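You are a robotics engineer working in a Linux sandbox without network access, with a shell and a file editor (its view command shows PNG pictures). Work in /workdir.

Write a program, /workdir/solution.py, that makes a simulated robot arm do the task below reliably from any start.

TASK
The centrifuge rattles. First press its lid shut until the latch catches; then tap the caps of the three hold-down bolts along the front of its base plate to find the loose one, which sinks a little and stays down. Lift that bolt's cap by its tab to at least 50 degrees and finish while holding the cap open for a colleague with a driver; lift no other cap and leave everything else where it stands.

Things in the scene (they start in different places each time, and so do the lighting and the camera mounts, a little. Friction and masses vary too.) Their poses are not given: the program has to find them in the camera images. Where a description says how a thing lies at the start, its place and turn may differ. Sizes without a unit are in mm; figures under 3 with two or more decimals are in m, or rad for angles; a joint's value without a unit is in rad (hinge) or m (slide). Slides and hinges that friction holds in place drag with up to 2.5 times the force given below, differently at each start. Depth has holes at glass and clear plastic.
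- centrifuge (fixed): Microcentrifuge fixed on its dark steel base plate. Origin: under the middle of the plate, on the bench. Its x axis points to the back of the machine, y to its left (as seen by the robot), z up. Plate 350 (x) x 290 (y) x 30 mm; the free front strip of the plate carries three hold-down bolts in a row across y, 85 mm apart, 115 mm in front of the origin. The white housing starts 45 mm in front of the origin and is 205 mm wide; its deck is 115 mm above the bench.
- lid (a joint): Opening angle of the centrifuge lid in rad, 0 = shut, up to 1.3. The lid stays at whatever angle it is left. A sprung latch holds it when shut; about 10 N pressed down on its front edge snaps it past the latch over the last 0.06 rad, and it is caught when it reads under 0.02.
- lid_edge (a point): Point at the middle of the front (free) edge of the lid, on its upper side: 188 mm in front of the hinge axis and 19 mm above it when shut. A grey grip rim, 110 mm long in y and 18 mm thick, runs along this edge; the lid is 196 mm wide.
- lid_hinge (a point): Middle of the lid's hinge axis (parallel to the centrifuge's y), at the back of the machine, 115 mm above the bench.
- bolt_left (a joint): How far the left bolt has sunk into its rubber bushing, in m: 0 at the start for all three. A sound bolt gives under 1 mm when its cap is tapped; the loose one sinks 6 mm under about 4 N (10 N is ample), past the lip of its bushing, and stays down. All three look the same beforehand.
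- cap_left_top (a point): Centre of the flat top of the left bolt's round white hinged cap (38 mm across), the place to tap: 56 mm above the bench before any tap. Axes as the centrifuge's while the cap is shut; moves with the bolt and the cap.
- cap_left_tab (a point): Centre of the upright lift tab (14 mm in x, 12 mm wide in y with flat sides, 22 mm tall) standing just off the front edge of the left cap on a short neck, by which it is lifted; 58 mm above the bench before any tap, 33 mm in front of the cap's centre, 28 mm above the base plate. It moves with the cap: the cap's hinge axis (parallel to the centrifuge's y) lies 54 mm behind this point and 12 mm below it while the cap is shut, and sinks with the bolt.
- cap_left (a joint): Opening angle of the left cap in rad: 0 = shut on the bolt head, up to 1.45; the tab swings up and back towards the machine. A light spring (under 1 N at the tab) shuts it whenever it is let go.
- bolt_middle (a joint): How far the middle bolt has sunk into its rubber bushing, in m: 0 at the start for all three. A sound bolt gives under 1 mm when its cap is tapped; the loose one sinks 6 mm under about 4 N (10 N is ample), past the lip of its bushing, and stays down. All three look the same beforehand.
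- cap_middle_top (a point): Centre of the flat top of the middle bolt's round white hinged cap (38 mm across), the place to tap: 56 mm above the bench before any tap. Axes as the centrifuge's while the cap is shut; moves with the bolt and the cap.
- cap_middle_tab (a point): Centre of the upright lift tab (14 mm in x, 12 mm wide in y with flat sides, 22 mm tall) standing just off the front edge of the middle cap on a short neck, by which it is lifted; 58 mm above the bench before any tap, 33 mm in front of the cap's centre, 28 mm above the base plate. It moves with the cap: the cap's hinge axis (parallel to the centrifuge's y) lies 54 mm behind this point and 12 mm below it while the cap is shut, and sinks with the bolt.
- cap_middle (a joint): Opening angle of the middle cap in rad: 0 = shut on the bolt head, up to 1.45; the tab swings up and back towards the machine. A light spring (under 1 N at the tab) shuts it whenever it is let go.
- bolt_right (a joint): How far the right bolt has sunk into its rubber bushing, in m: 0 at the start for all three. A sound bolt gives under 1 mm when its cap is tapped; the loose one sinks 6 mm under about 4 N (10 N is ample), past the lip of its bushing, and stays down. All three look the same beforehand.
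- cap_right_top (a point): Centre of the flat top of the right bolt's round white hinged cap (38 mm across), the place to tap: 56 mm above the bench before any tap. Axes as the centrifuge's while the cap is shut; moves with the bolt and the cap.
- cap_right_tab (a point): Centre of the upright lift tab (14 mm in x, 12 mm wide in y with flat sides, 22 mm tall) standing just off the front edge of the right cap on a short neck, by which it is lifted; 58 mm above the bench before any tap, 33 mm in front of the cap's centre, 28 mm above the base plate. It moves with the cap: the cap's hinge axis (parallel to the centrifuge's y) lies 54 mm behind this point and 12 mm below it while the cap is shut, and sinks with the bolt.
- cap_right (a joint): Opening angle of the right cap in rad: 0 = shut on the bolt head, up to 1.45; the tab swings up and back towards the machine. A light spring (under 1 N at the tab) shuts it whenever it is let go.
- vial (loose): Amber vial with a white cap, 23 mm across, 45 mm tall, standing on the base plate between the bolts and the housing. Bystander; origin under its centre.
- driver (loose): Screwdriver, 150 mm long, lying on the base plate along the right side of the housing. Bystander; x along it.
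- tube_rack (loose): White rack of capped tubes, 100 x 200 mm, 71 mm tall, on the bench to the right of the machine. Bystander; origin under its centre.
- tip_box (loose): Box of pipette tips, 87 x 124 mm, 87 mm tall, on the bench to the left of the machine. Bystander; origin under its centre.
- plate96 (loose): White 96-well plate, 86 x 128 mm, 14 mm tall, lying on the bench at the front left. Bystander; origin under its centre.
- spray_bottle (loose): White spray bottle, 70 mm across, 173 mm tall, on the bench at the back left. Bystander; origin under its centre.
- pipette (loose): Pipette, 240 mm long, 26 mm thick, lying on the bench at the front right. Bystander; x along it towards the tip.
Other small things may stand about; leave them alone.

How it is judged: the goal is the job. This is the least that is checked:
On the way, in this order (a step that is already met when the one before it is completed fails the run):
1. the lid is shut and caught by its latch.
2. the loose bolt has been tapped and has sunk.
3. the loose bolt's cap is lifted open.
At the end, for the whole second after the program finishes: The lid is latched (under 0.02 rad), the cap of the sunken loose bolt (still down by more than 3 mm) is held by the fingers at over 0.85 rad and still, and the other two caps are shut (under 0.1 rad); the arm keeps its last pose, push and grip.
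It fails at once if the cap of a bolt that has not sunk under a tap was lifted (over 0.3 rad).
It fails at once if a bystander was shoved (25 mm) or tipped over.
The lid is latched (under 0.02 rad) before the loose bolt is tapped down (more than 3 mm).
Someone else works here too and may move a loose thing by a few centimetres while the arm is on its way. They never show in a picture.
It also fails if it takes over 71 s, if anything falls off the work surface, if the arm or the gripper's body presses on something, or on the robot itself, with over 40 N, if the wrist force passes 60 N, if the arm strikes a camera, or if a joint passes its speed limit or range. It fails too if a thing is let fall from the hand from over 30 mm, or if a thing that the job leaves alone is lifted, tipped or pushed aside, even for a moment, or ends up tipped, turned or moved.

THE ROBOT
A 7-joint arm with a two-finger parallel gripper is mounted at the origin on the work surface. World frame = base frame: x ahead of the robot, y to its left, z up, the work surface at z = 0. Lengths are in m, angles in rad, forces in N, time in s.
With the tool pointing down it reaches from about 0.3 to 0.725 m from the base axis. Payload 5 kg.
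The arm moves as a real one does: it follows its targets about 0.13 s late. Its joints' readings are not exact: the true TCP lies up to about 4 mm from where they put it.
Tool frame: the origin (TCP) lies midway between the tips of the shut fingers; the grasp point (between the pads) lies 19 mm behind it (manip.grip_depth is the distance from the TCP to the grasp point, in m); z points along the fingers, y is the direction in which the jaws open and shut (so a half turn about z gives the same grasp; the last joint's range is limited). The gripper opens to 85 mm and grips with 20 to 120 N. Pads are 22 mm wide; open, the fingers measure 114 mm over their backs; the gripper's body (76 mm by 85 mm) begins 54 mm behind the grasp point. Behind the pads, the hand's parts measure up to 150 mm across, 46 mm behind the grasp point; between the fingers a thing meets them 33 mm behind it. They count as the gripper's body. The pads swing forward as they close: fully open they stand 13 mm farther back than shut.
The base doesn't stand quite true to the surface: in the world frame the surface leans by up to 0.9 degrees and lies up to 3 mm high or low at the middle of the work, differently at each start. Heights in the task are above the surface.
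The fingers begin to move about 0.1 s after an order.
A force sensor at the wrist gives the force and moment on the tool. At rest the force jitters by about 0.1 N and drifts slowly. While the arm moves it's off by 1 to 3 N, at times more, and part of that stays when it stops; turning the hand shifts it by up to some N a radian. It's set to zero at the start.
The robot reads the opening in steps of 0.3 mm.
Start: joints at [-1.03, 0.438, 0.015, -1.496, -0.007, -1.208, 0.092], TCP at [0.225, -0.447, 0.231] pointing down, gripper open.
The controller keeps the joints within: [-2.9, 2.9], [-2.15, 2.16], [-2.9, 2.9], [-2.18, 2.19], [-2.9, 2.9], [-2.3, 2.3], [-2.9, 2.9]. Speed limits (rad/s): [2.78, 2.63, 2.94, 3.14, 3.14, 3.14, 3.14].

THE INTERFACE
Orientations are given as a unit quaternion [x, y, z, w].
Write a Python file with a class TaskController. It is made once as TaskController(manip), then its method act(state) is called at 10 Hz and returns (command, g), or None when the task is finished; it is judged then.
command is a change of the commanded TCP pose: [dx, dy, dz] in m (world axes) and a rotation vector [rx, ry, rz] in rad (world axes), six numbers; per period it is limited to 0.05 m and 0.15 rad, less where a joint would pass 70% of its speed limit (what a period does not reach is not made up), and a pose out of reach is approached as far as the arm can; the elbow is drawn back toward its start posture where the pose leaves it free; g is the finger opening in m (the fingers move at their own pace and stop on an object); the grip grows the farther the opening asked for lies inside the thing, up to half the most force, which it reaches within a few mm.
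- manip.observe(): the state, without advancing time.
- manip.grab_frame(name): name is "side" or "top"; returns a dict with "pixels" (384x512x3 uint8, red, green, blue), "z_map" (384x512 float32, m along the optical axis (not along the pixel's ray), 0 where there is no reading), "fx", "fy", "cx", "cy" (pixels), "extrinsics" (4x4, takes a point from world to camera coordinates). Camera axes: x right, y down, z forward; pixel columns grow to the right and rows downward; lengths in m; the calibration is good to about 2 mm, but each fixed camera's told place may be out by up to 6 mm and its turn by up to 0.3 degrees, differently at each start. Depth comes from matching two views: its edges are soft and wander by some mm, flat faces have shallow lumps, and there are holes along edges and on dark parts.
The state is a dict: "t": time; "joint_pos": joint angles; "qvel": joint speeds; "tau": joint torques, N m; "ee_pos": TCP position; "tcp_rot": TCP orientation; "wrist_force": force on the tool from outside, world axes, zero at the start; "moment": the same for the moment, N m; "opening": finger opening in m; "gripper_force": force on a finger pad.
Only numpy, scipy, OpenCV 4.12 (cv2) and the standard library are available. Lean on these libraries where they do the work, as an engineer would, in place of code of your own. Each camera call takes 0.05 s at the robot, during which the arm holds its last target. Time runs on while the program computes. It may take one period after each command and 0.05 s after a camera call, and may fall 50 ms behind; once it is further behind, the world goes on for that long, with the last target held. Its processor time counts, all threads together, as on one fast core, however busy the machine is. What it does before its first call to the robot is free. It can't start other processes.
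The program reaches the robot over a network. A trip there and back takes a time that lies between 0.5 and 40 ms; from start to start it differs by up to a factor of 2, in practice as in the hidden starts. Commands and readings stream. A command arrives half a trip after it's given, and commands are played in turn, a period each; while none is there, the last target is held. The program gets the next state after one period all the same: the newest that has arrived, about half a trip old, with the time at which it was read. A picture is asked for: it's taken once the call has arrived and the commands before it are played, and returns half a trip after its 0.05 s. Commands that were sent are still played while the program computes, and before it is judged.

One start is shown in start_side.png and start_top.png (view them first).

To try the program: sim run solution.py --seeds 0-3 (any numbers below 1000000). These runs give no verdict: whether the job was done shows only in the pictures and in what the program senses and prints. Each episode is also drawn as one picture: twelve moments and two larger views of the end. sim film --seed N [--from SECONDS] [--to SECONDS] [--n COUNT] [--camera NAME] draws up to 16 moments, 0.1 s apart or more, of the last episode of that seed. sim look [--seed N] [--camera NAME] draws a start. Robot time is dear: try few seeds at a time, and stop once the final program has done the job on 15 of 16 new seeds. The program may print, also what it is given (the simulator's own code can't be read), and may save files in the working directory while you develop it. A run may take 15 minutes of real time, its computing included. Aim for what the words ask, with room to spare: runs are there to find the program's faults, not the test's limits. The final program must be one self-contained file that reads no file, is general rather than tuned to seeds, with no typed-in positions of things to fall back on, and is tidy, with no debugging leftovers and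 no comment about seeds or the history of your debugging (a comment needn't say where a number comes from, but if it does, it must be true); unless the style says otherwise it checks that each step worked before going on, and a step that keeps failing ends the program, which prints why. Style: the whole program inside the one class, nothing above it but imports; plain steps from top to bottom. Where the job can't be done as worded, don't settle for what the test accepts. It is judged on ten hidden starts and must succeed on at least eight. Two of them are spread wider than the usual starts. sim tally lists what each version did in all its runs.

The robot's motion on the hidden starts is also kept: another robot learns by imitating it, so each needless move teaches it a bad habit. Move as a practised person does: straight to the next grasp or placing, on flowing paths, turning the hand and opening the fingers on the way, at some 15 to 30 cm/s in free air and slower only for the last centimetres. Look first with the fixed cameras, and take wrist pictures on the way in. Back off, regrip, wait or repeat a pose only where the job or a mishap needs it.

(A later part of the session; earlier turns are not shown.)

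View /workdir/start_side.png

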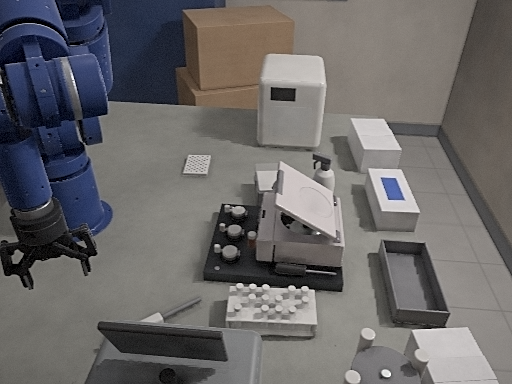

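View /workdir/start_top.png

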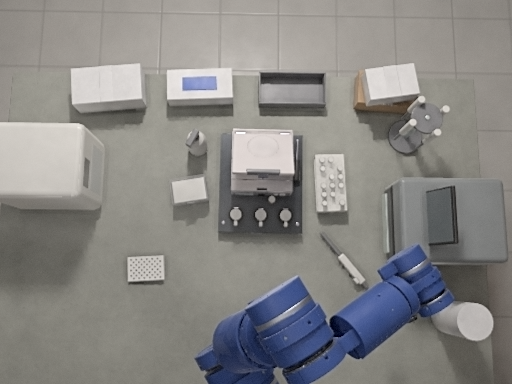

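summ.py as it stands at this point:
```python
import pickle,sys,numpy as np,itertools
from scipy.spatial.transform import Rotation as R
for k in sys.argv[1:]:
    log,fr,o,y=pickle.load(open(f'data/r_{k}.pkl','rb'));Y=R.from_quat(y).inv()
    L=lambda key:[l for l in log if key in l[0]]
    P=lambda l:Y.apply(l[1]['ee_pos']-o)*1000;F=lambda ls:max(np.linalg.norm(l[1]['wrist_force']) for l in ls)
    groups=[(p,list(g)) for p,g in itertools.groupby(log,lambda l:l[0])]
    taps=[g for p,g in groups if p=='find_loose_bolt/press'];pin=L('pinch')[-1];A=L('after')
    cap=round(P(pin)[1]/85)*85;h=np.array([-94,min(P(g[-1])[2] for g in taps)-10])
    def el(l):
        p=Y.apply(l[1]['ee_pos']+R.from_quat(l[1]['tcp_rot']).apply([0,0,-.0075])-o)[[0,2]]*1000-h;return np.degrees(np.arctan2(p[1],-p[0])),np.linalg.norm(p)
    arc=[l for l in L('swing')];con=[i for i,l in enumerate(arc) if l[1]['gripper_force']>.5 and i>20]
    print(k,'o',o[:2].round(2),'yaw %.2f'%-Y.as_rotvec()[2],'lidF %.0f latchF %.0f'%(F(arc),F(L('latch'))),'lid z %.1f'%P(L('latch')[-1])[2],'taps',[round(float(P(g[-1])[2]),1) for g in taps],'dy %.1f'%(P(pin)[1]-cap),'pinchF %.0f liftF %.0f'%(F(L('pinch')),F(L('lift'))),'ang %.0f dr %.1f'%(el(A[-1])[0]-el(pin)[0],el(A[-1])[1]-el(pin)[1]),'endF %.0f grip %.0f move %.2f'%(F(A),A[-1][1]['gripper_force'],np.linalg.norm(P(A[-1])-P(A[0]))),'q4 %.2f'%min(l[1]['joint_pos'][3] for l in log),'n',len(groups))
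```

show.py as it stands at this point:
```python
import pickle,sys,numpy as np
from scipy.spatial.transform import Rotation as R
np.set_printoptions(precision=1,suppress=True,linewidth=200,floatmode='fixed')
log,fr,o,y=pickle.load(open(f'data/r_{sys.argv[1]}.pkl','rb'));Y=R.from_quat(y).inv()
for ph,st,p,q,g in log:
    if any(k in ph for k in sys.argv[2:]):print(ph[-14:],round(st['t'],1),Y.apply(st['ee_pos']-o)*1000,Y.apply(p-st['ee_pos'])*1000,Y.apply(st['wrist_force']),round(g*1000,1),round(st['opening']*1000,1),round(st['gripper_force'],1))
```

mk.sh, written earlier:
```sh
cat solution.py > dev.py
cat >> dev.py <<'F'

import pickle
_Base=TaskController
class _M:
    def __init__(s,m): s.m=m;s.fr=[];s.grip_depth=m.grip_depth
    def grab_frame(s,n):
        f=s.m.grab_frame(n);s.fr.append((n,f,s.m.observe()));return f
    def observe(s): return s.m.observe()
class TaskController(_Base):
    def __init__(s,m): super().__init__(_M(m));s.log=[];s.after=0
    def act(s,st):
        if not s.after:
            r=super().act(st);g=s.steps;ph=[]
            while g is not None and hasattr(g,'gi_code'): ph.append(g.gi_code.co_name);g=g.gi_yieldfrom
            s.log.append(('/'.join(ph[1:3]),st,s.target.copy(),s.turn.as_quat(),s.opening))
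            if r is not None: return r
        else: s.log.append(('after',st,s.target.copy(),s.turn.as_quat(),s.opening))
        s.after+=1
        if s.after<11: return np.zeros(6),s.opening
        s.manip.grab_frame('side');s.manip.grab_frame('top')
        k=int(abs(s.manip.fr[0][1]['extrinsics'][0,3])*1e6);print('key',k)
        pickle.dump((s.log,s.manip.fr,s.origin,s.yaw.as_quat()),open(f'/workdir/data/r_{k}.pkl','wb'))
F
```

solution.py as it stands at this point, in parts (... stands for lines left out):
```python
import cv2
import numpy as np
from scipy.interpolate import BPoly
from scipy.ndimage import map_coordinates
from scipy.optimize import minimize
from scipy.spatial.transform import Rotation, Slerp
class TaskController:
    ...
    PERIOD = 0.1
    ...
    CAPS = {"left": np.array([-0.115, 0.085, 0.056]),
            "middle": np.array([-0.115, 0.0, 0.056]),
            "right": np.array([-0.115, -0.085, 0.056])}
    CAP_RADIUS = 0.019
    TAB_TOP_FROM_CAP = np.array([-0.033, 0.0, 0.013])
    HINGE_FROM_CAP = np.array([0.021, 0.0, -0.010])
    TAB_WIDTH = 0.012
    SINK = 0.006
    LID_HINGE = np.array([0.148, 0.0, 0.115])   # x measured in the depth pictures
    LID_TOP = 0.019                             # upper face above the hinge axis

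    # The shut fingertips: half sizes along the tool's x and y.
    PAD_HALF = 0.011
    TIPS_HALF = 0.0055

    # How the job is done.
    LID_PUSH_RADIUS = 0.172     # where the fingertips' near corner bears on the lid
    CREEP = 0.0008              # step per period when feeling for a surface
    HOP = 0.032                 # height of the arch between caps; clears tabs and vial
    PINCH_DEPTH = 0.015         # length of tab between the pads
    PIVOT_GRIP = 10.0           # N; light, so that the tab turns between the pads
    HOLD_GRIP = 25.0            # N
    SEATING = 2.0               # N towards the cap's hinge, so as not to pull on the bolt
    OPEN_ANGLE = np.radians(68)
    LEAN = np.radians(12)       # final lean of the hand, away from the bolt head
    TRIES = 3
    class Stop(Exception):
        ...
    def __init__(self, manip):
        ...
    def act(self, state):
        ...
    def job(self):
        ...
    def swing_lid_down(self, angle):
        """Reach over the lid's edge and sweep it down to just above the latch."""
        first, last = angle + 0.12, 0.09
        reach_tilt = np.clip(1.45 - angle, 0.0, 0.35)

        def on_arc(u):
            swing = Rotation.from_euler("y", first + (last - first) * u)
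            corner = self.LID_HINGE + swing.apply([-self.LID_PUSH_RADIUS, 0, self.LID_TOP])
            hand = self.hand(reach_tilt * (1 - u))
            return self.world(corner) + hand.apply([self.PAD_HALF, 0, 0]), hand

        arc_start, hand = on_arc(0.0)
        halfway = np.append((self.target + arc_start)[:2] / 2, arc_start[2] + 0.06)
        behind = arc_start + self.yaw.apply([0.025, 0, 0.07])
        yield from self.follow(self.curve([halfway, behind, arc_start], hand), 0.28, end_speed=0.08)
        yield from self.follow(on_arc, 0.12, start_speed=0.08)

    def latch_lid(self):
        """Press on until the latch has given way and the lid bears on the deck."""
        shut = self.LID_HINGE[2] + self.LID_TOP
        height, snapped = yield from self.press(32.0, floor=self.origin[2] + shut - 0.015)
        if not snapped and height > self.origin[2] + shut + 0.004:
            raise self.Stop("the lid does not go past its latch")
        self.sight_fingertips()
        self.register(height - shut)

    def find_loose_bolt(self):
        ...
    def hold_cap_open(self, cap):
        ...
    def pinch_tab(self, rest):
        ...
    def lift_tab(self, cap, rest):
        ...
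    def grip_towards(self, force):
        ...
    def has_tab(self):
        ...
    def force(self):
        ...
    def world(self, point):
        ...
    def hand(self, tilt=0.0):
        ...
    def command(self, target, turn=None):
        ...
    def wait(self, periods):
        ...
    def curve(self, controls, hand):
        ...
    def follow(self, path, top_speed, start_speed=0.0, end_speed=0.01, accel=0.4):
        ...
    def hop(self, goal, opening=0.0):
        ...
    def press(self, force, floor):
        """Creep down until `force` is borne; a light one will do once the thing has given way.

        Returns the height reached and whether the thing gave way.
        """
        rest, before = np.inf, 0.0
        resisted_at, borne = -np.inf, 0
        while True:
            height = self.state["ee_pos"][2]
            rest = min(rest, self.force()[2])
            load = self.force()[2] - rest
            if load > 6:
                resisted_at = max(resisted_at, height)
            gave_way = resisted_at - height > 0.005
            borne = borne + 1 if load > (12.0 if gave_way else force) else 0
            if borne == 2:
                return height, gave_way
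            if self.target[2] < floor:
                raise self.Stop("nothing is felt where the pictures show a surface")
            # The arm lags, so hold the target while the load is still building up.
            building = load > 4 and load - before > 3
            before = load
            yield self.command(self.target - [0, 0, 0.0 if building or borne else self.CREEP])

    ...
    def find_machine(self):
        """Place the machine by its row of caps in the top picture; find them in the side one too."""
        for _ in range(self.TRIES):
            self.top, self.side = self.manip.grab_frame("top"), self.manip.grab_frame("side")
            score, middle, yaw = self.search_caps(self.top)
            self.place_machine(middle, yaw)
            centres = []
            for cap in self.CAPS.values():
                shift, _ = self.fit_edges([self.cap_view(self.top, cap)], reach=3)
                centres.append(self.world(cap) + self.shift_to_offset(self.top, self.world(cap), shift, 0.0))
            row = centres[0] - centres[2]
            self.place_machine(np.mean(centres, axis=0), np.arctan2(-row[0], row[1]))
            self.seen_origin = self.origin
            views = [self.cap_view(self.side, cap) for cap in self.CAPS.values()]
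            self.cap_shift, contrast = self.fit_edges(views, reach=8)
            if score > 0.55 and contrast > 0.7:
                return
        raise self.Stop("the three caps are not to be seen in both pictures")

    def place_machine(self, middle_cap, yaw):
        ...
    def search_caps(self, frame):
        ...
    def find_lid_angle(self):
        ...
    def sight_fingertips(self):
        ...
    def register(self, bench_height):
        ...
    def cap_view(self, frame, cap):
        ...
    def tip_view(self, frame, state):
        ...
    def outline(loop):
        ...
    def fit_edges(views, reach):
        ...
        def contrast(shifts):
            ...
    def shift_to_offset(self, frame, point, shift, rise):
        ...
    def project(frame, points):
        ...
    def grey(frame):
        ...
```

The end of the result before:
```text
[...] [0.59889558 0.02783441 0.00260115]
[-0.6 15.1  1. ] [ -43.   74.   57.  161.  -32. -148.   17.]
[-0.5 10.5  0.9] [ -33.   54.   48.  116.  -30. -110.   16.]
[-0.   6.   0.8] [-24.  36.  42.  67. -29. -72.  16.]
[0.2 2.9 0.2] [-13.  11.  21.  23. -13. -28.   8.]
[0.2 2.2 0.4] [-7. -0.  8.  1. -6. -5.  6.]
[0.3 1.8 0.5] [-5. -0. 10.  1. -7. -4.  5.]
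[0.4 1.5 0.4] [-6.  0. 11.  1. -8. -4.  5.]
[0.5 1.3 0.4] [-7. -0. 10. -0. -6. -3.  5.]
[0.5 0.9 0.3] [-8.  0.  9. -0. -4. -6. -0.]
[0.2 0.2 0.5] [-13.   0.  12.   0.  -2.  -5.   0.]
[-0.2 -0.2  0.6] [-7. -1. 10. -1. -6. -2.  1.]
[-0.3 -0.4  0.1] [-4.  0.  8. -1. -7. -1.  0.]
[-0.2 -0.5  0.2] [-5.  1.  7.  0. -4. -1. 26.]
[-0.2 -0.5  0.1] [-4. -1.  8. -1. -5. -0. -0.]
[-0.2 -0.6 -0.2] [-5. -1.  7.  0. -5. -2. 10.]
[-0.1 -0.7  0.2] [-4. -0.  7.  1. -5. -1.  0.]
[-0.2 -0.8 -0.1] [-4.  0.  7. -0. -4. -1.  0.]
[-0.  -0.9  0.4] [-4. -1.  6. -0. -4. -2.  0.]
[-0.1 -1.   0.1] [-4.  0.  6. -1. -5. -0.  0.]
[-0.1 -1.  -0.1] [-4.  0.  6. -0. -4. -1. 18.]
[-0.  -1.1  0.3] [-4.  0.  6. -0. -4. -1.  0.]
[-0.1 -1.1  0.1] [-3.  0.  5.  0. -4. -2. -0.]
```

```bash
cd /workdir; python3 - <<'E'
s=open('solution.py').read()
s=s.replace("LID_PUSH_RADIUS = 0.172     # where the fingertips' near corner bears on the lid","LID_PUSH_RADIUS = 0.183     # puts the fingertips' near corner on the grip rim")
s=s.replace("angle + 0.12, 0.09","angle + 0.12, 0.095")
s=s.replace("shut + 0.004:","shut + 0.008:")
s=s.replace("""            if score > 0.55 and contrast > 0.7:
                return
""","""            if score > 0.55 and contrast > 0.7:
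                # Until the fingertips have been sighted, split the difference between the cameras.
                self.origin = self.origin + self.shift_to_offset(self.side, centres[1], self.cap_shift, 0.0) / 2
                return
""")
open('solution.py','w').write(s)
E
sh mk.sh; sim run dev.py --seeds 105,1 | grep -v drawn | tee out; K=$(grep -o 'key [0-9]*' out|cut -c5-); python3 summ.py $K; for k in $K; do python3 show.py $k swing latch | tail -44| head -26| cut -c1-100; done; sed -n 60,175p solution.py
```

```text
seed 105: ran (23.32 s, 0.22 s of it while the program computed)
  peaks (forces smoothed over 0.04 s; joint_speed as a share of its limit): {'wrist_N': 28.94, 'joint_speed': 0.17}
  printed:
    Done: the right bolt is the loose one, and its cap is held open.
    key 5029
seed 1: ran (23.52 s, 0.09 s of it while the program computed)
  peaks (forces smoothed over 0.04 s; joint_speed as a share of its limit): {'wrist_N': 24.64, 'joint_speed': 0.19}
  printed:
    Done: the right bolt is the loose one, and its cap is held open.
    key 7288
2 run
5029 o [0.6  0.03] yaw -0.31 lidF 5 latchF 23 lid z 134.1 taps [55.9, 56.0, 50.4] dy 0.0 pinchF 1 liftF 19 ang 70 dr -1.1 endF 28 grip 23 move 0.42 q4 -1.91 n 14
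7288 o [0.61 0.12] yaw -0.16 lidF 7 latchF 22 lid z 133.9 taps [56.0, 56.0, 50.4] dy -1.0 pinchF 6 liftF 21 ang 70 dr -0.2 endF 22 grip 23 move 0.32 q4 -1.83 n 14
id_down/follow 2.8 [ 38.1 -61.9 318.9] [ 24.5  45.7 -17.2] [-0.5  0.7  0.3] 0.0 0.0 0.0
id_down/follow 2.9 [ 47.7 -40.1 314.1] [ 18.5  36.0 -20.9] [-0.3 -0.4  0.1] 0.0 0.0 0.0
id_down/follow 3.0 [ 56.3 -21.3 307.5] [ 10.2  24.0 -23.9] [-0.8 -1.5 -0.5] 0.0 0.0 0.0
id_down/follow 3.1 [ 62.6  -3.4 301.0] [  1.6   7.9 -26.7] [-0.9 -0.3 -0.9] 0.0 0.0 0.0
id_down/follow 3.2 [ 64.0   8.5 292.2] [ -7.7  -3.9 -23.2] [-0.3  0.1 -0.4] 0.0 0.0 0.0
id_down/follow 3.3 [ 61.5  10.4 282.3] [-14.4  -5.9 -20.1] [-0.6  0.4 -0.1] 0.0 0.0 0.0
id_down/follow 3.4 [ 57.0   6.0 275.1] [-18.6  -1.5 -20.2] [-1.5 -0.4 -0.3] 0.0 0.0 0.0
id_down/follow 3.5 [ 52.3   6.4 268.8] [-22.1  -1.9 -21.7] [-0.8  0.3  0.8] 0.0 0.0 0.0
id_down/follow 3.6 [ 43.5   6.0 260.3] [-21.1  -1.4 -21.6] [-1.3  1.3  3.9] 0.0 -0.0 1.5
id_down/follow 3.7 [ 34.4   5.7 251.4] [-19.2  -1.1 -21.5] [-0.8  1.5  5.0] 0.0 -0.0 1.9
id_down/follow 3.8 [ 26.2   5.5 242.7] [-17.7  -0.9 -22.0] [-1.2  1.6  4.1] 0.0 -0.0 1.8
id_down/follow 3.9 [ 18.4   5.4 233.6] [-16.0  -0.9 -22.5] [-0.3  2.7  4.0] 0.0 -0.0 1.7
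id_down/follow 4.0 [ 11.1   5.2 224.1] [-14.4  -0.6 -22.9] [-0.3  2.8  3.6] 0.0 -0.0 1.6
id_down/follow 4.1 [  4.6   4.9 214.2] [-12.8  -0.3 -23.3] [0.5 2.2 2.5] 0.0 -0.0 1.6
id_down/follow 4.2 [ -1.4   4.9 204.1] [-11.2  -0.4 -23.7] [2.5 1.8 1.6] 0.0 -0.0 1.4
id_down/follow 4.3 [ -7.8   4.9 193.2] [ -8.5  -0.3 -23.6] [ 3.0 -0.5  2.0] 0.0 -0.0 1.4
id_down/follow 4.4 [-14.5   5.1 181.5] [ -4.7  -0.6 -22.1] [ 1.8 -0.5  1.9] 0.0 -0.0 1.3
id_down/follow 4.5 [-18.6   4.8 170.8] [ -2.3  -0.2 -18.5] [-0.2  3.1  2.7] 0.0 -0.0 1.5
id_down/follow 4.6 [-20.3   3.6 161.4] [ -1.5   1.0 -13.0] [-2.5  2.5  3.3] 0.0 -0.0 1.5
atch_lid/press 4.7 [-21.2   2.6 153.4] [-0.5  1.9 -5.7] [-1.9  1.5  2.9] 0.0 -0.0 1.5
atch_lid/press 4.8 [-22.1   2.8 148.5] [ 0.4  1.8 -1.6] [-2.8 -2.8  2.8] 0.0 0.0 1.4
atch_lid/press 4.9 [-22.1   3.7 147.2] [ 0.4  0.9 -1.1] [-0.4 -3.1  2.7] 0.0 0.0 1.3
atch_lid/press 5.0 [-22.0   3.0 147.4] [ 0.2  1.6 -2.2] [-0.7 -0.0 -0.1] 0.0 0.0 0.0
atch_lid/press 5.1 [-21.9   1.5 147.7] [ 0.1  3.1 -3.2] [-0.5 -0.1 -0.0] 0.0 0.0 0.0
atch_lid/press 5.2 [-22.5   1.5 146.9] [ 0.7  3.1 -3.2] [ 2.3 -1.6  2.7] 0.0 0.0 1.3
atch_lid/press 5.3 [-22.5   2.5 145.6] [ 0.8  2.1 -2.7] [-1.1 -3.4  3.0] 0.0 0.0 1.4
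id_down/follow 3.0 [ 19.3 -50.0 301.9] [ 21.0  40.1 -21.1] [0.2 1.2 0.2] 0.0 0.0 0.0
id_down/follow 3.1 [ 29.5 -30.6 295.4] [ 11.7  28.0 -24.1] [1.1 1.1 1.0] 0.0 0.0 0.0
id_down/follow 3.2 [ 36.3 -13.3 285.9] [  2.8  12.7 -23.9] [ 0.8  1.7 -0.5] 0.0 0.0 0.0
id_down/follow 3.3 [ 40.4   1.3 277.8] [ -8.2  -1.9 -22.0] [0.2 2.3 0.4] 0.0 0.0 0.0
id_down/follow 3.4 [ 39.0   5.1 268.4] [-14.6  -5.7 -20.5] [0.9 2.8 0.7] 0.0 0.0 0.0
id_down/follow 3.5 [ 34.7   0.6 261.0] [-17.7  -1.3 -21.4] [-0.9  0.9  0.1] 0.0 0.0 0.0
id_down/follow 3.6 [ 28.6   0.4 253.1] [-18.4  -1.0 -22.2] [1.2 1.0 2.0] 0.0 -0.0 1.4
id_down/follow 3.7 [ 19.1   0.4 242.9] [-15.3  -1.0 -21.1] [-1.5  1.7  3.9] 0.0 -0.0 2.0
id_down/follow 3.8 [ 11.8   0.5 233.8] [-13.9  -1.2 -21.6] [-2.4 -1.0  4.6] 0.0 0.0 2.6
id_down/follow 3.9 [  5.4   0.4 224.9] [-12.7  -1.1 -22.4] [-4.9 -0.5  4.9] 0.0 0.0 3.0
id_down/follow 4.0 [ -0.8   0.8 215.5] [-11.3  -1.4 -23.2] [-1.4 -0.9  2.4] 0.0 0.0 1.3
id_down/follow 4.1 [ -6.1   0.8 206.0] [-10.2  -1.4 -23.9] [-1.1  0.5  3.5] 0.0 -0.0 1.5
id_down/follow 4.2 [-10.5   0.1 196.1] [ -9.3  -0.7 -24.6] [0.4 1.4 1.4] 0.0 -0.0 0.5
id_down/follow 4.3 [-14.1  -1.5 186.0] [ -8.4   0.8 -24.3] [1.0 2.8 1.6] 0.0 -0.0 0.8
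id_down/follow 4.4 [-17.6  -3.3 175.6] [ -6.5   2.6 -20.5] [0.6 2.4 1.9] 0.0 -0.0 0.7
id_down/follow 4.5 [-20.4  -4.6 165.4] [ -4.4   3.9 -13.9] [0.5 2.6 1.8] 0.0 0.0 0.7
atch_lid/press 4.6 [-22.6  -3.8 157.0] [-2.1  3.2 -6.3] [ 0.9 -0.1  1.3] 0.0 -0.0 0.6
atch_lid/press 4.7 [-24.1  -2.3 151.9] [-0.7  1.7 -2.0] [0.8 0.1 0.8] 0.0 0.0 0.6
atch_lid/press 4.8 [-24.4  -1.0 150.4] [-0.4  0.3 -1.3] [0.8 0.5 1.1] 0.0 0.0 0.6
atch_lid/press 4.9 [-24.9   0.1 150.5] [ 0.1 -0.7 -2.2] [0.5 1.5 0.1] 0.0 0.0 0.0
atch_lid/press 5.0 [-25.1  -0.8 150.8] [ 0.3  0.1 -3.3] [0.5 1.1 0.6] 0.0 0.0 0.0
atch_lid/press 5.1 [-25.5  -1.9 150.1] [ 0.7  1.3 -3.4] [1.1 2.2 1.7] 0.0 0.0 0.6
atch_lid/press 5.2 [-26.2  -2.1 148.8] [ 1.5  1.5 -2.9] [1.6 1.8 1.4] 0.0 0.0 0.5
atch_lid/press 5.3 [-26.1  -1.6 147.4] [ 1.3  0.9 -2.3] [-0.4  0.7  1.8] 0.0 -0.0 0.6
atch_lid/press 5.4 [-25.7  -1.3 146.5] [ 0.9  0.6 -2.2] [-0.6  0.9  1.6] 0.0 -0.0 0.7
atch_lid/press 5.5 [-25.3  -1.1 145.8] [ 0.5  0.5 -2.3] [-0.8  1.0  2.0] 0.0 -0.0 0.7

    # ------------------------------------------------------------------ the job

    def job(self):
        self.target = np.array(self.state["ee_pos"])
        self.turn = Rotation.from_quat(self.state["tcp_rot"])
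        self.opening = 0.0
        self.tip_views = []

        self.find_machine()
        lid_angle = self.find_lid_angle()
        yield from self.swing_lid_down(lid_angle)
        yield from self.latch_lid()
        loose, cap = yield from self.find_loose_bolt()
        yield from self.hold_cap_open(cap)
        print(f"Done: the {loose} bolt is the loose one, and its cap is held open.")

    def swing_lid_down(self, angle):
        """Reach over the lid's edge and sweep it down to just above the latch."""
        first, last = angle + 0.12, 0.095
        reach_tilt = np.clip(1.45 - angle, 0.0, 0.35)

        def on_arc(u):
            swing = Rotation.from_euler("y", first + (last - first) * u)
            corner = self.LID_HINGE + swing.apply([-self.LID_PUSH_RADIUS, 0, self.LID_TOP])
            hand = self.hand(reach_tilt * (1 - u))
            return self.world(corner) + hand.apply([self.PAD_HALF, 0, 0]), hand

        arc_start, hand = on_arc(0.0)
        halfway = np.append((self.target + arc_start)[:2] / 2, arc_start[2] + 0.06)
        behind = arc_start + self.yaw.apply([0.025, 0, 0.07])
        yield from self.follow(self.curve([halfway, behind, arc_start], hand), 0.28, end_speed=0.08)
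        yield from self.follow(on_arc, 0.12, start_speed=0.08)

    def latch_lid(self):
        """Press on until the latch has given way and the lid bears on the deck."""
        shut = self.LID_HINGE[2] + self.LID_TOP
        height, snapped = yield from self.press(32.0, floor=self.origin[2] + shut - 0.015)
        if not snapped and height > self.origin[2] + shut + 0.008:
            raise self.Stop("the lid does not go past its latch")
        self.sight_fingertips()
        self.register(height - shut)

    def find_loose_bolt(self):
        """Tap the caps in turn; return the sunken one's name and the place of its top."""
        for force in (13.0, 20.0):
            tops = []
            for cap in self.CAPS.values():
                top = self.world(cap)
                yield from self.hop(top + [0, 0, 0.006])
                height, _ = yield from self.press(force, floor=top[2] - 0.018)
                tops.append(height)
                self.sight_fingertips()
            # One top is low, and with its sink put back the three lie on a line.
            lowest = int(np.argmin(tops))
            unsunk = np.array(tops) + self.SINK * (np.arange(3) == lowest)
            drop = np.delete(tops, lowest).mean() - tops[lowest]
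            if drop > self.SINK / 3 and abs(np.diff(unsunk, 2)[0]) < abs(np.diff(tops, 2)[0]):
                name, cap = list(self.CAPS.items())[lowest]
                self.register(unsunk.mean() - cap[2])
                return name, np.append(self.world(cap)[:2], tops[lowest])
        raise self.Stop("no single bolt sinks under a tap")

    def hold_cap_open(self, cap):
        """Pinch the tab and swing it up; if it is missed or lost, let go and take it again."""
        for _ in range(self.TRIES):
            yield from self.hop(cap + self.yaw.apply(self.TAB_TOP_FROM_CAP - [0.001, 0, self.PINCH_DEPTH]),
                                opening=self.TAB_WIDTH + 0.016)
            yield from self.wait(2)
            rest = self.force()
            yield from self.pinch_tab(rest)
            if self.has_tab():
                yield from self.lift_tab(cap, rest)
            if self.has_tab():
                return
            print("The tab is not between the fingers.")
            self.opening = self.TAB_WIDTH + 0.016
            yield from self.wait(5)
        raise self.Stop("the cap's tab could not be held")

    def pinch_tab(self, rest):
        """Close gently on the tab, giving way sideways if one pad meets it first."""
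        across = self.yaw.apply([0, 1, 0])
        widths = list(self.TAB_WIDTH + np.array([0.008, 0.005, 0.003, 0.0015, 0.0005, -0.0005]))
        for _ in range(40):
            push = (self.force() - rest) @ across
            if widths and abs(push) < 8:
                self.opening = widths.pop(0)
            yield self.command(self.target + across * np.clip(6e-5 * push, -0.001, 0.001))
            if not widths and self.state["opening"] < self.TAB_WIDTH + 0.0004:
                break
        yield from self.wait(1)

    def lift_tab(self, cap, rest):
        """Carry the pinch round the cap's hinge, yielding to any load along or across the cap."""
        pinch = np.array([0, 0, -self.PINCH_DEPTH / 2])     # its middle, in the tool frame
        across = self.yaw.apply([0, 1, 0])
        held = self.target + self.turn.apply(pinch)
        hinge = cap + self.yaw.apply(self.HINGE_FROM_CAP)
        hinge += across * ((held - hinge) @ across)
        give = np.zeros(3)
        swing = (1 - np.cos(np.linspace(0, np.pi, 23)[1:])) / 2
        for u in np.append(swing, np.ones(5)):
            spoke = Rotation.from_rotvec(across * self.OPEN_ANGLE * u).apply(held - hinge)
            outward = spoke / np.linalg.norm(spoke)
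            load = self.force() - rest - self.SEATING * outward
            give += 2e-5 * (outward * (load @ outward) + across * (load @ across))
            hand = self.hand(-self.LEAN * u)
            self.grip_towards(self.PIVOT_GRIP if u < 1 else self.HOLD_GRIP)
            yield self.command(hinge + spoke + give - hand.apply(pinch), hand)
        # Stay where the arm has come to rest, so that it does not go on leaning on the cap.
        yield self.command(self.state["ee_pos"])
        yield from self.wait(3)

    def grip_towards(self, force):
        change = 1e-5 * (self.state["gripper_force"] - force)
```

```bash
cd /workdir; python3 - <<'E'
import pickle,glob,numpy as np
for p in glob.glob('data/r_*.pkl'):
    L=[l[1] for l in pickle.load(open(p,'rb'))[0] if 'latch' in l[0]]
    z=np.array([s['ee_pos'][2] for s in L])*1000;F=np.array([s['wrist_force'][2] for s in L]);F-=np.minimum.accumulate(F)
    z0=z[F>9].max();d=z0-z
    print('before %.1f peak %.1f travel %.1f load at 7mm+ %.1f'%(F[d<-1.5].max(),F[d<4].max(),d[-1],F[(d>7)&(d<d[-1]-1)].max(initial=0)))
s=open('solution.py').read()
s=s.replace("if load > 6:","if load > 9:").replace("resisted_at - height > 0.005","resisted_at - height > 0.007")
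open('solution.py','w').write(s)
E
sim run solution.py --seeds 200-215 | grep -v drawn | grep -v printed; ls -t pics | head -3
```

```text
before 1.6 peak 19.8 travel 11.1 load at 7mm+ 2.6
before 3.2 peak 17.4 travel 9.8 load at 7mm+ 2.7
before 1.5 peak 13.9 travel 8.8 load at 7mm+ 0.8
before 3.8 peak 18.4 travel 8.8 load at 7mm+ 3.0
before 1.3 peak 17.2 travel 9.8 load at 7mm+ 1.7
before 5.2 peak 20.0 travel 8.9 load at 7mm+ 4.2
before 1.9 peak 14.7 travel 9.6 load at 7mm+ 2.1
before 1.7 peak 15.5 travel 9.2 load at 7mm+ 1.9
before 2.5 peak 14.5 travel 8.9 load at 7mm+ 2.3
before 0.3 peak 12.9 travel 9.4 load at 7mm+ 1.2
before 2.7 peak 19.3 travel 9.6 load at 7mm+ 3.4
seed 200: ran (22.71 s, 0.12 s of it while the program computed)
  peaks (forces smoothed over 0.04 s; joint_speed as a share of its limit): {'wrist_N': 27.28, 'joint_speed': 0.22}
    Done: the left bolt is the loose one, and its cap is held open.
seed 201: ran (22.89 s, 0.1 s of it while the program computed)
  peaks (forces smoothed over 0.04 s; joint_speed as a share of its limit): {'wrist_N': 29.83, 'joint_speed': 0.18}
    Done: the left bolt is the loose one, and its cap is held open.
seed 202: ran (22.51 s, 0.12 s of it while the program computed)
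  peaks (forces smoothed over 0.04 s; joint_speed as a share of its limit): {'wrist_N': 28.12, 'joint_speed': 0.18}
    Done: the right bolt is the loose one, and its cap is held open.
seed 203: ran (22.01 s, 0.11 s of it while the program computed)
  peaks (forces smoothed over 0.04 s; joint_speed as a share of its limit): {'wrist_N': 29.16, 'joint_speed': 0.18}
    Done: the right bolt is the loose one, and its cap is held open.
seed 204: ran (21.32 s, 0.12 s of it while the program computed)
  peaks (forces smoothed over 0.04 s; joint_speed as a share of its limit): {'wrist_N': 29.1, 'joint_speed': 0.18}
    Done: the right bolt is the loose one, and its cap is held open.
seed 205: ran (22.01 s, 0.12 s of it while the program computed)
  peaks (forces smoothed over 0.04 s; joint_speed as a share of its limit): {'wrist_N': 35.87, 'joint_speed': 0.19}
    Done: the right bolt is the loose one, and its cap is held open.
seed 206: ran (23.21 s, 0.1 s of it while the program computed)
  peaks (forces smoothed over 0.04 s; joint_speed as a share of its limit): {'wrist_N': 29.31, 'joint_speed': 0.22}
    Done: the middle bolt is the loose one, and its cap is held open.
seed 207: ran (22.39 s, 0.11 s of it while the program computed)
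  peaks (forces smoothed over 0.04 s; joint_speed as a share of its limit): {'wrist_N': 26.31, 'joint_speed': 0.21}
    Done: the left bolt is the loose one, and its cap is held open.
seed 208: ran (22.3 s, 0.3 s of it while the program computed)
  peaks (forces smoothed over 0.04 s; joint_speed as a share of its limit): {'wrist_N': 26.42, 'joint_speed': 0.22}
    Done: the right bolt is the loose one, and its cap is held open.
seed 209: ran (22.01 s, 0.19 s of it while the program computed)
  peaks (forces smoothed over 0.04 s; joint_speed as a share of its limit): {'wrist_N': 36.21, 'joint_speed': 0.19}
    Done: the right bolt is the loose one, and its cap is held open.
seed 210: ran (22.38 s, 0.07 s of it while the program computed)
  peaks (forces smoothed over 0.04 s; joint_speed as a share of its limit): {'wrist_N': 21.38, 'joint_speed': 0.23}
    Done: the right bolt is the loose one, and its cap is held open.
seed 211: ran (23.32 s, 0.13 s of it while the program computed)
  peaks (forces smoothed over 0.04 s; joint_speed as a share of its limit): {'wrist_N': 31.17, 'joint_speed': 0.19}
    Done: the middle bolt is the loose one, and its cap is held open.
seed 212: ran (22.78 s, 0.1 s of it while the program computed)
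  peaks (forces smoothed over 0.04 s; joint_speed as a share of its limit): {'wrist_N': 26.57, 'joint_speed': 0.18}
    Done: the middle bolt is the loose one, and its cap is held open.
seed 213: ran (22.11 s)
  peaks (forces smoothed over 0.04 s; joint_speed as a share of its limit): {'wrist_N': 22.62, 'joint_speed': 0.17}
    Done: the right bolt is the loose one, and its cap is held open.
seed 214: ran (22.51 s)
  peaks (forces smoothed over 0.04 s; joint_speed as a share of its limit): {'wrist_N': 28.18, 'joint_speed': 0.21}
    Done: the right bolt is the loose one, and its cap is held open.
seed 215: ran (21.67 s, 0.17 s of it while the program computed)
  peaks (forces smoothed over 0.04 s; joint_speed as a share of its limit): {'wrist_N': 32.76, 'joint_speed': 0.18}
    Done: the middle bolt is the loose one, and its cap is held open.
16 run
film_38_215.png
film_38_214.png
film_38_213.png
```

```bash
cd /workdir; python3 - <<'E'
import cv2,glob,numpy as np
ims=[cv2.imread(glob.glob(f'pics/film_*_{s}.png')[0]) for s in range(200,216)]
c=[cv2.resize(i[675+150:675+350,600+200:600+440],None,fx=2,fy=2,interpolation=cv2.INTER_CUBIC) for i in ims]
cv2.imwrite('a.png',np.vstack([np.hstack(c[i:i+4]) for i in range(0,16,4)]))
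E
cp pics/film_*_209.png b.png; sim tally | tail -12; grep -n "print\|seed" solution.py; awk 'length>120' solution.py
```

View /workdir/a.png

View /workdir/b.png

```text
version 1, grab.py: 8 runs, on seeds 0-7; peak wrist force 0 N, highest fall 0 mm, largest shift of a thing to be left alone 0 mm
version 2, ex.py: 1 runs, on seeds 1; peak wrist force 23 N, highest fall 0 mm, largest shift of a thing to be left alone 0 mm
version 3, dev.py: 1 runs, on seeds 1; peak wrist force 38 N, highest fall 0 mm, largest shift of a thing to be left alone 0 mm
version 4, dev.py: 3 runs, on seeds 2,5-6; peak wrist force 30 N, highest fall 0 mm, largest shift of a thing to be left alone 0 mm
version 5, dev2.py: 1 runs, on seeds 7; peak wrist force 47 N, highest fall 0 mm, largest shift of a thing to be left alone 0 mm
version 6, dev.py: 6 runs, on seeds 100-105; peak wrist force 34 N, highest fall 0 mm, largest shift of a thing to be left alone 0 mm
version 7, dev.py: 2 runs, on seeds 1,105; peak wrist force 29 N, highest fall 0 mm, largest shift of a thing to be left alone 0 mm
version 8, solution.py as it stands: 16 runs, on seeds 200-215; peak wrist force 36 N, highest fall 0 mm, largest shift of a thing to be left alone 0 mm
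58:            print(f"Stopped: {reason}.")
75:        print(f"Done: the {loose} bolt is the loose one, and its cap is held open.")
135:            print("The tab is not between the fingers.")
```

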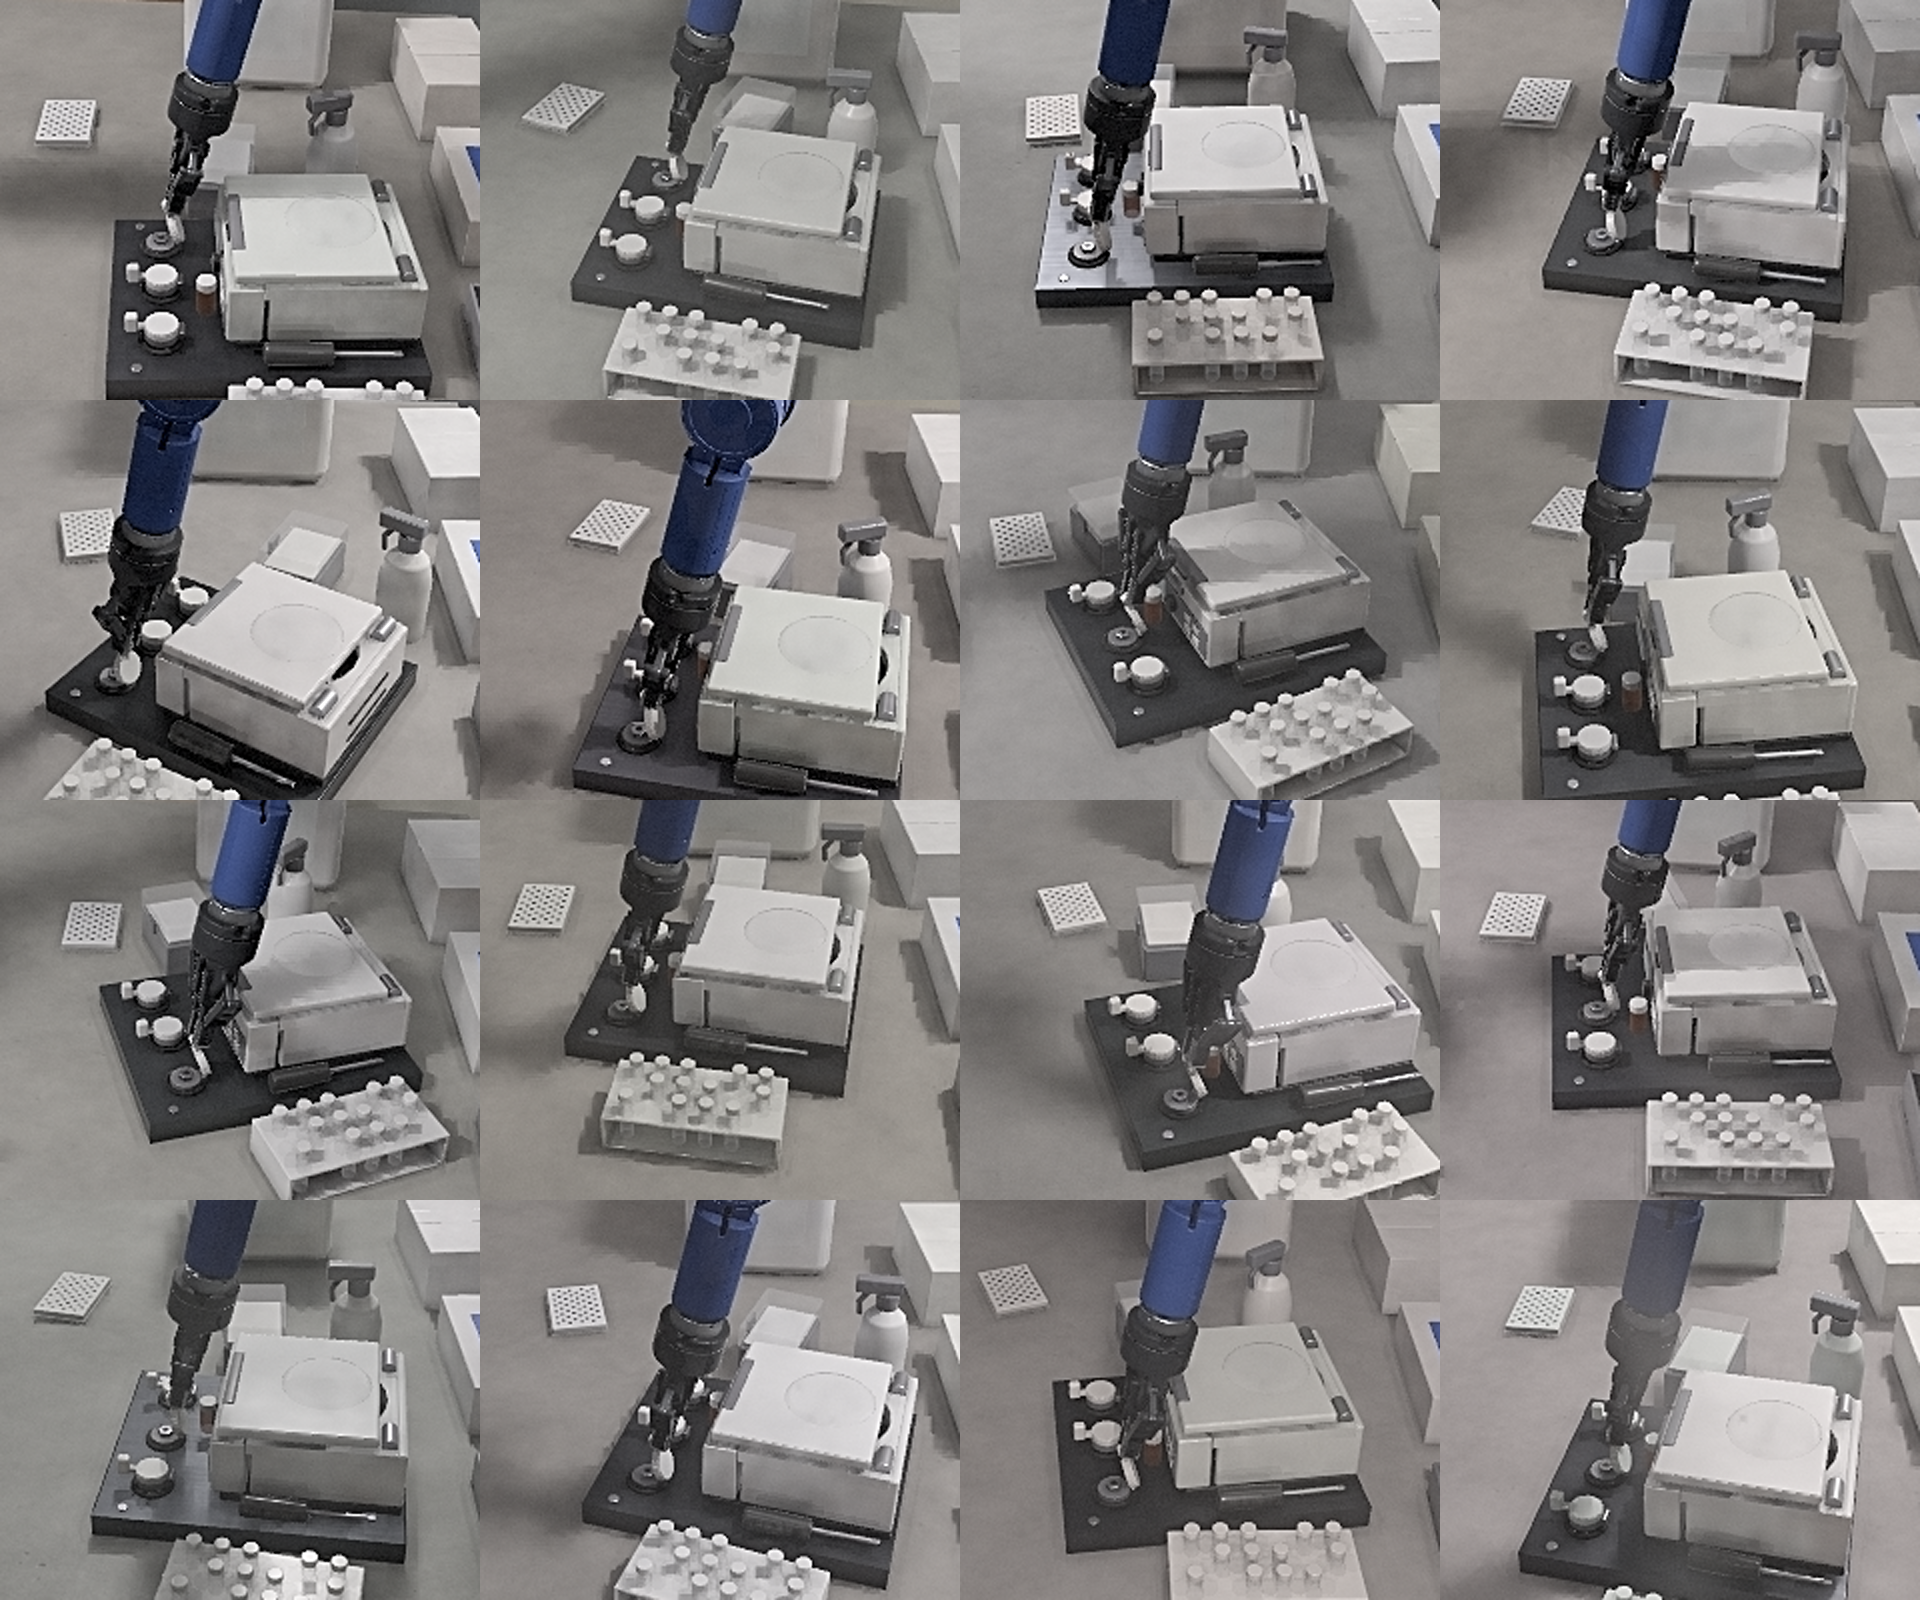

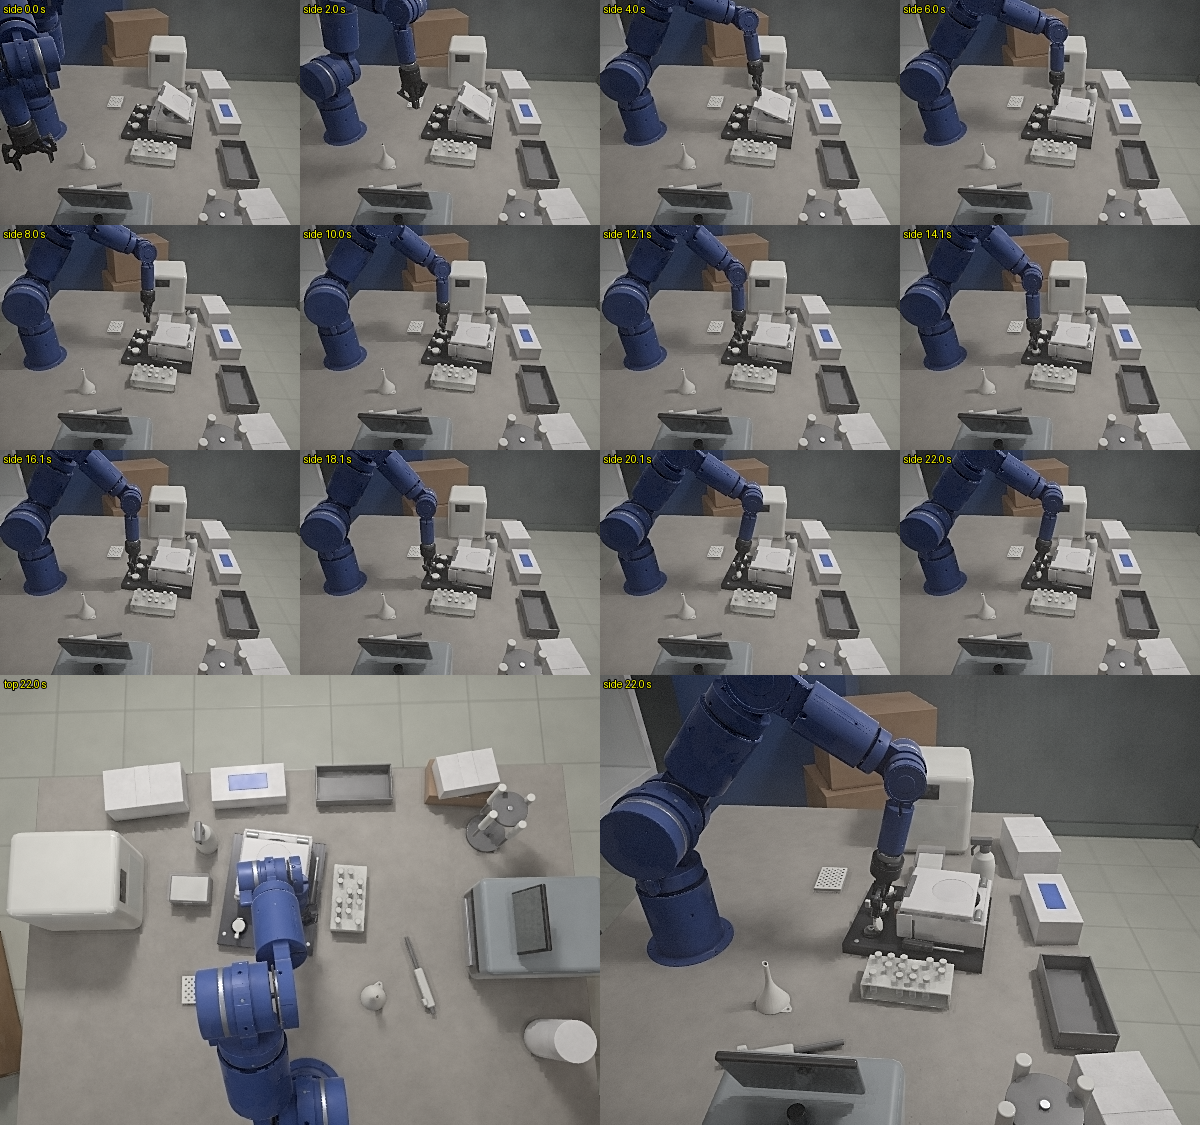

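```bash
cd /workdir; python3 - <<'E'
import ast
a=open('solution.py').read()
b=a.replace("# Stay where the arm has come to rest, so that it does not go on leaning on the cap.","# Hold the place where the arm has come to rest.")
assert a!=b and ast.dump(ast.parse(a))==ast.dump(ast.parse(b));open('solution.py','w').write(b);print('code unchanged')
E
```

```text
code unchanged
```

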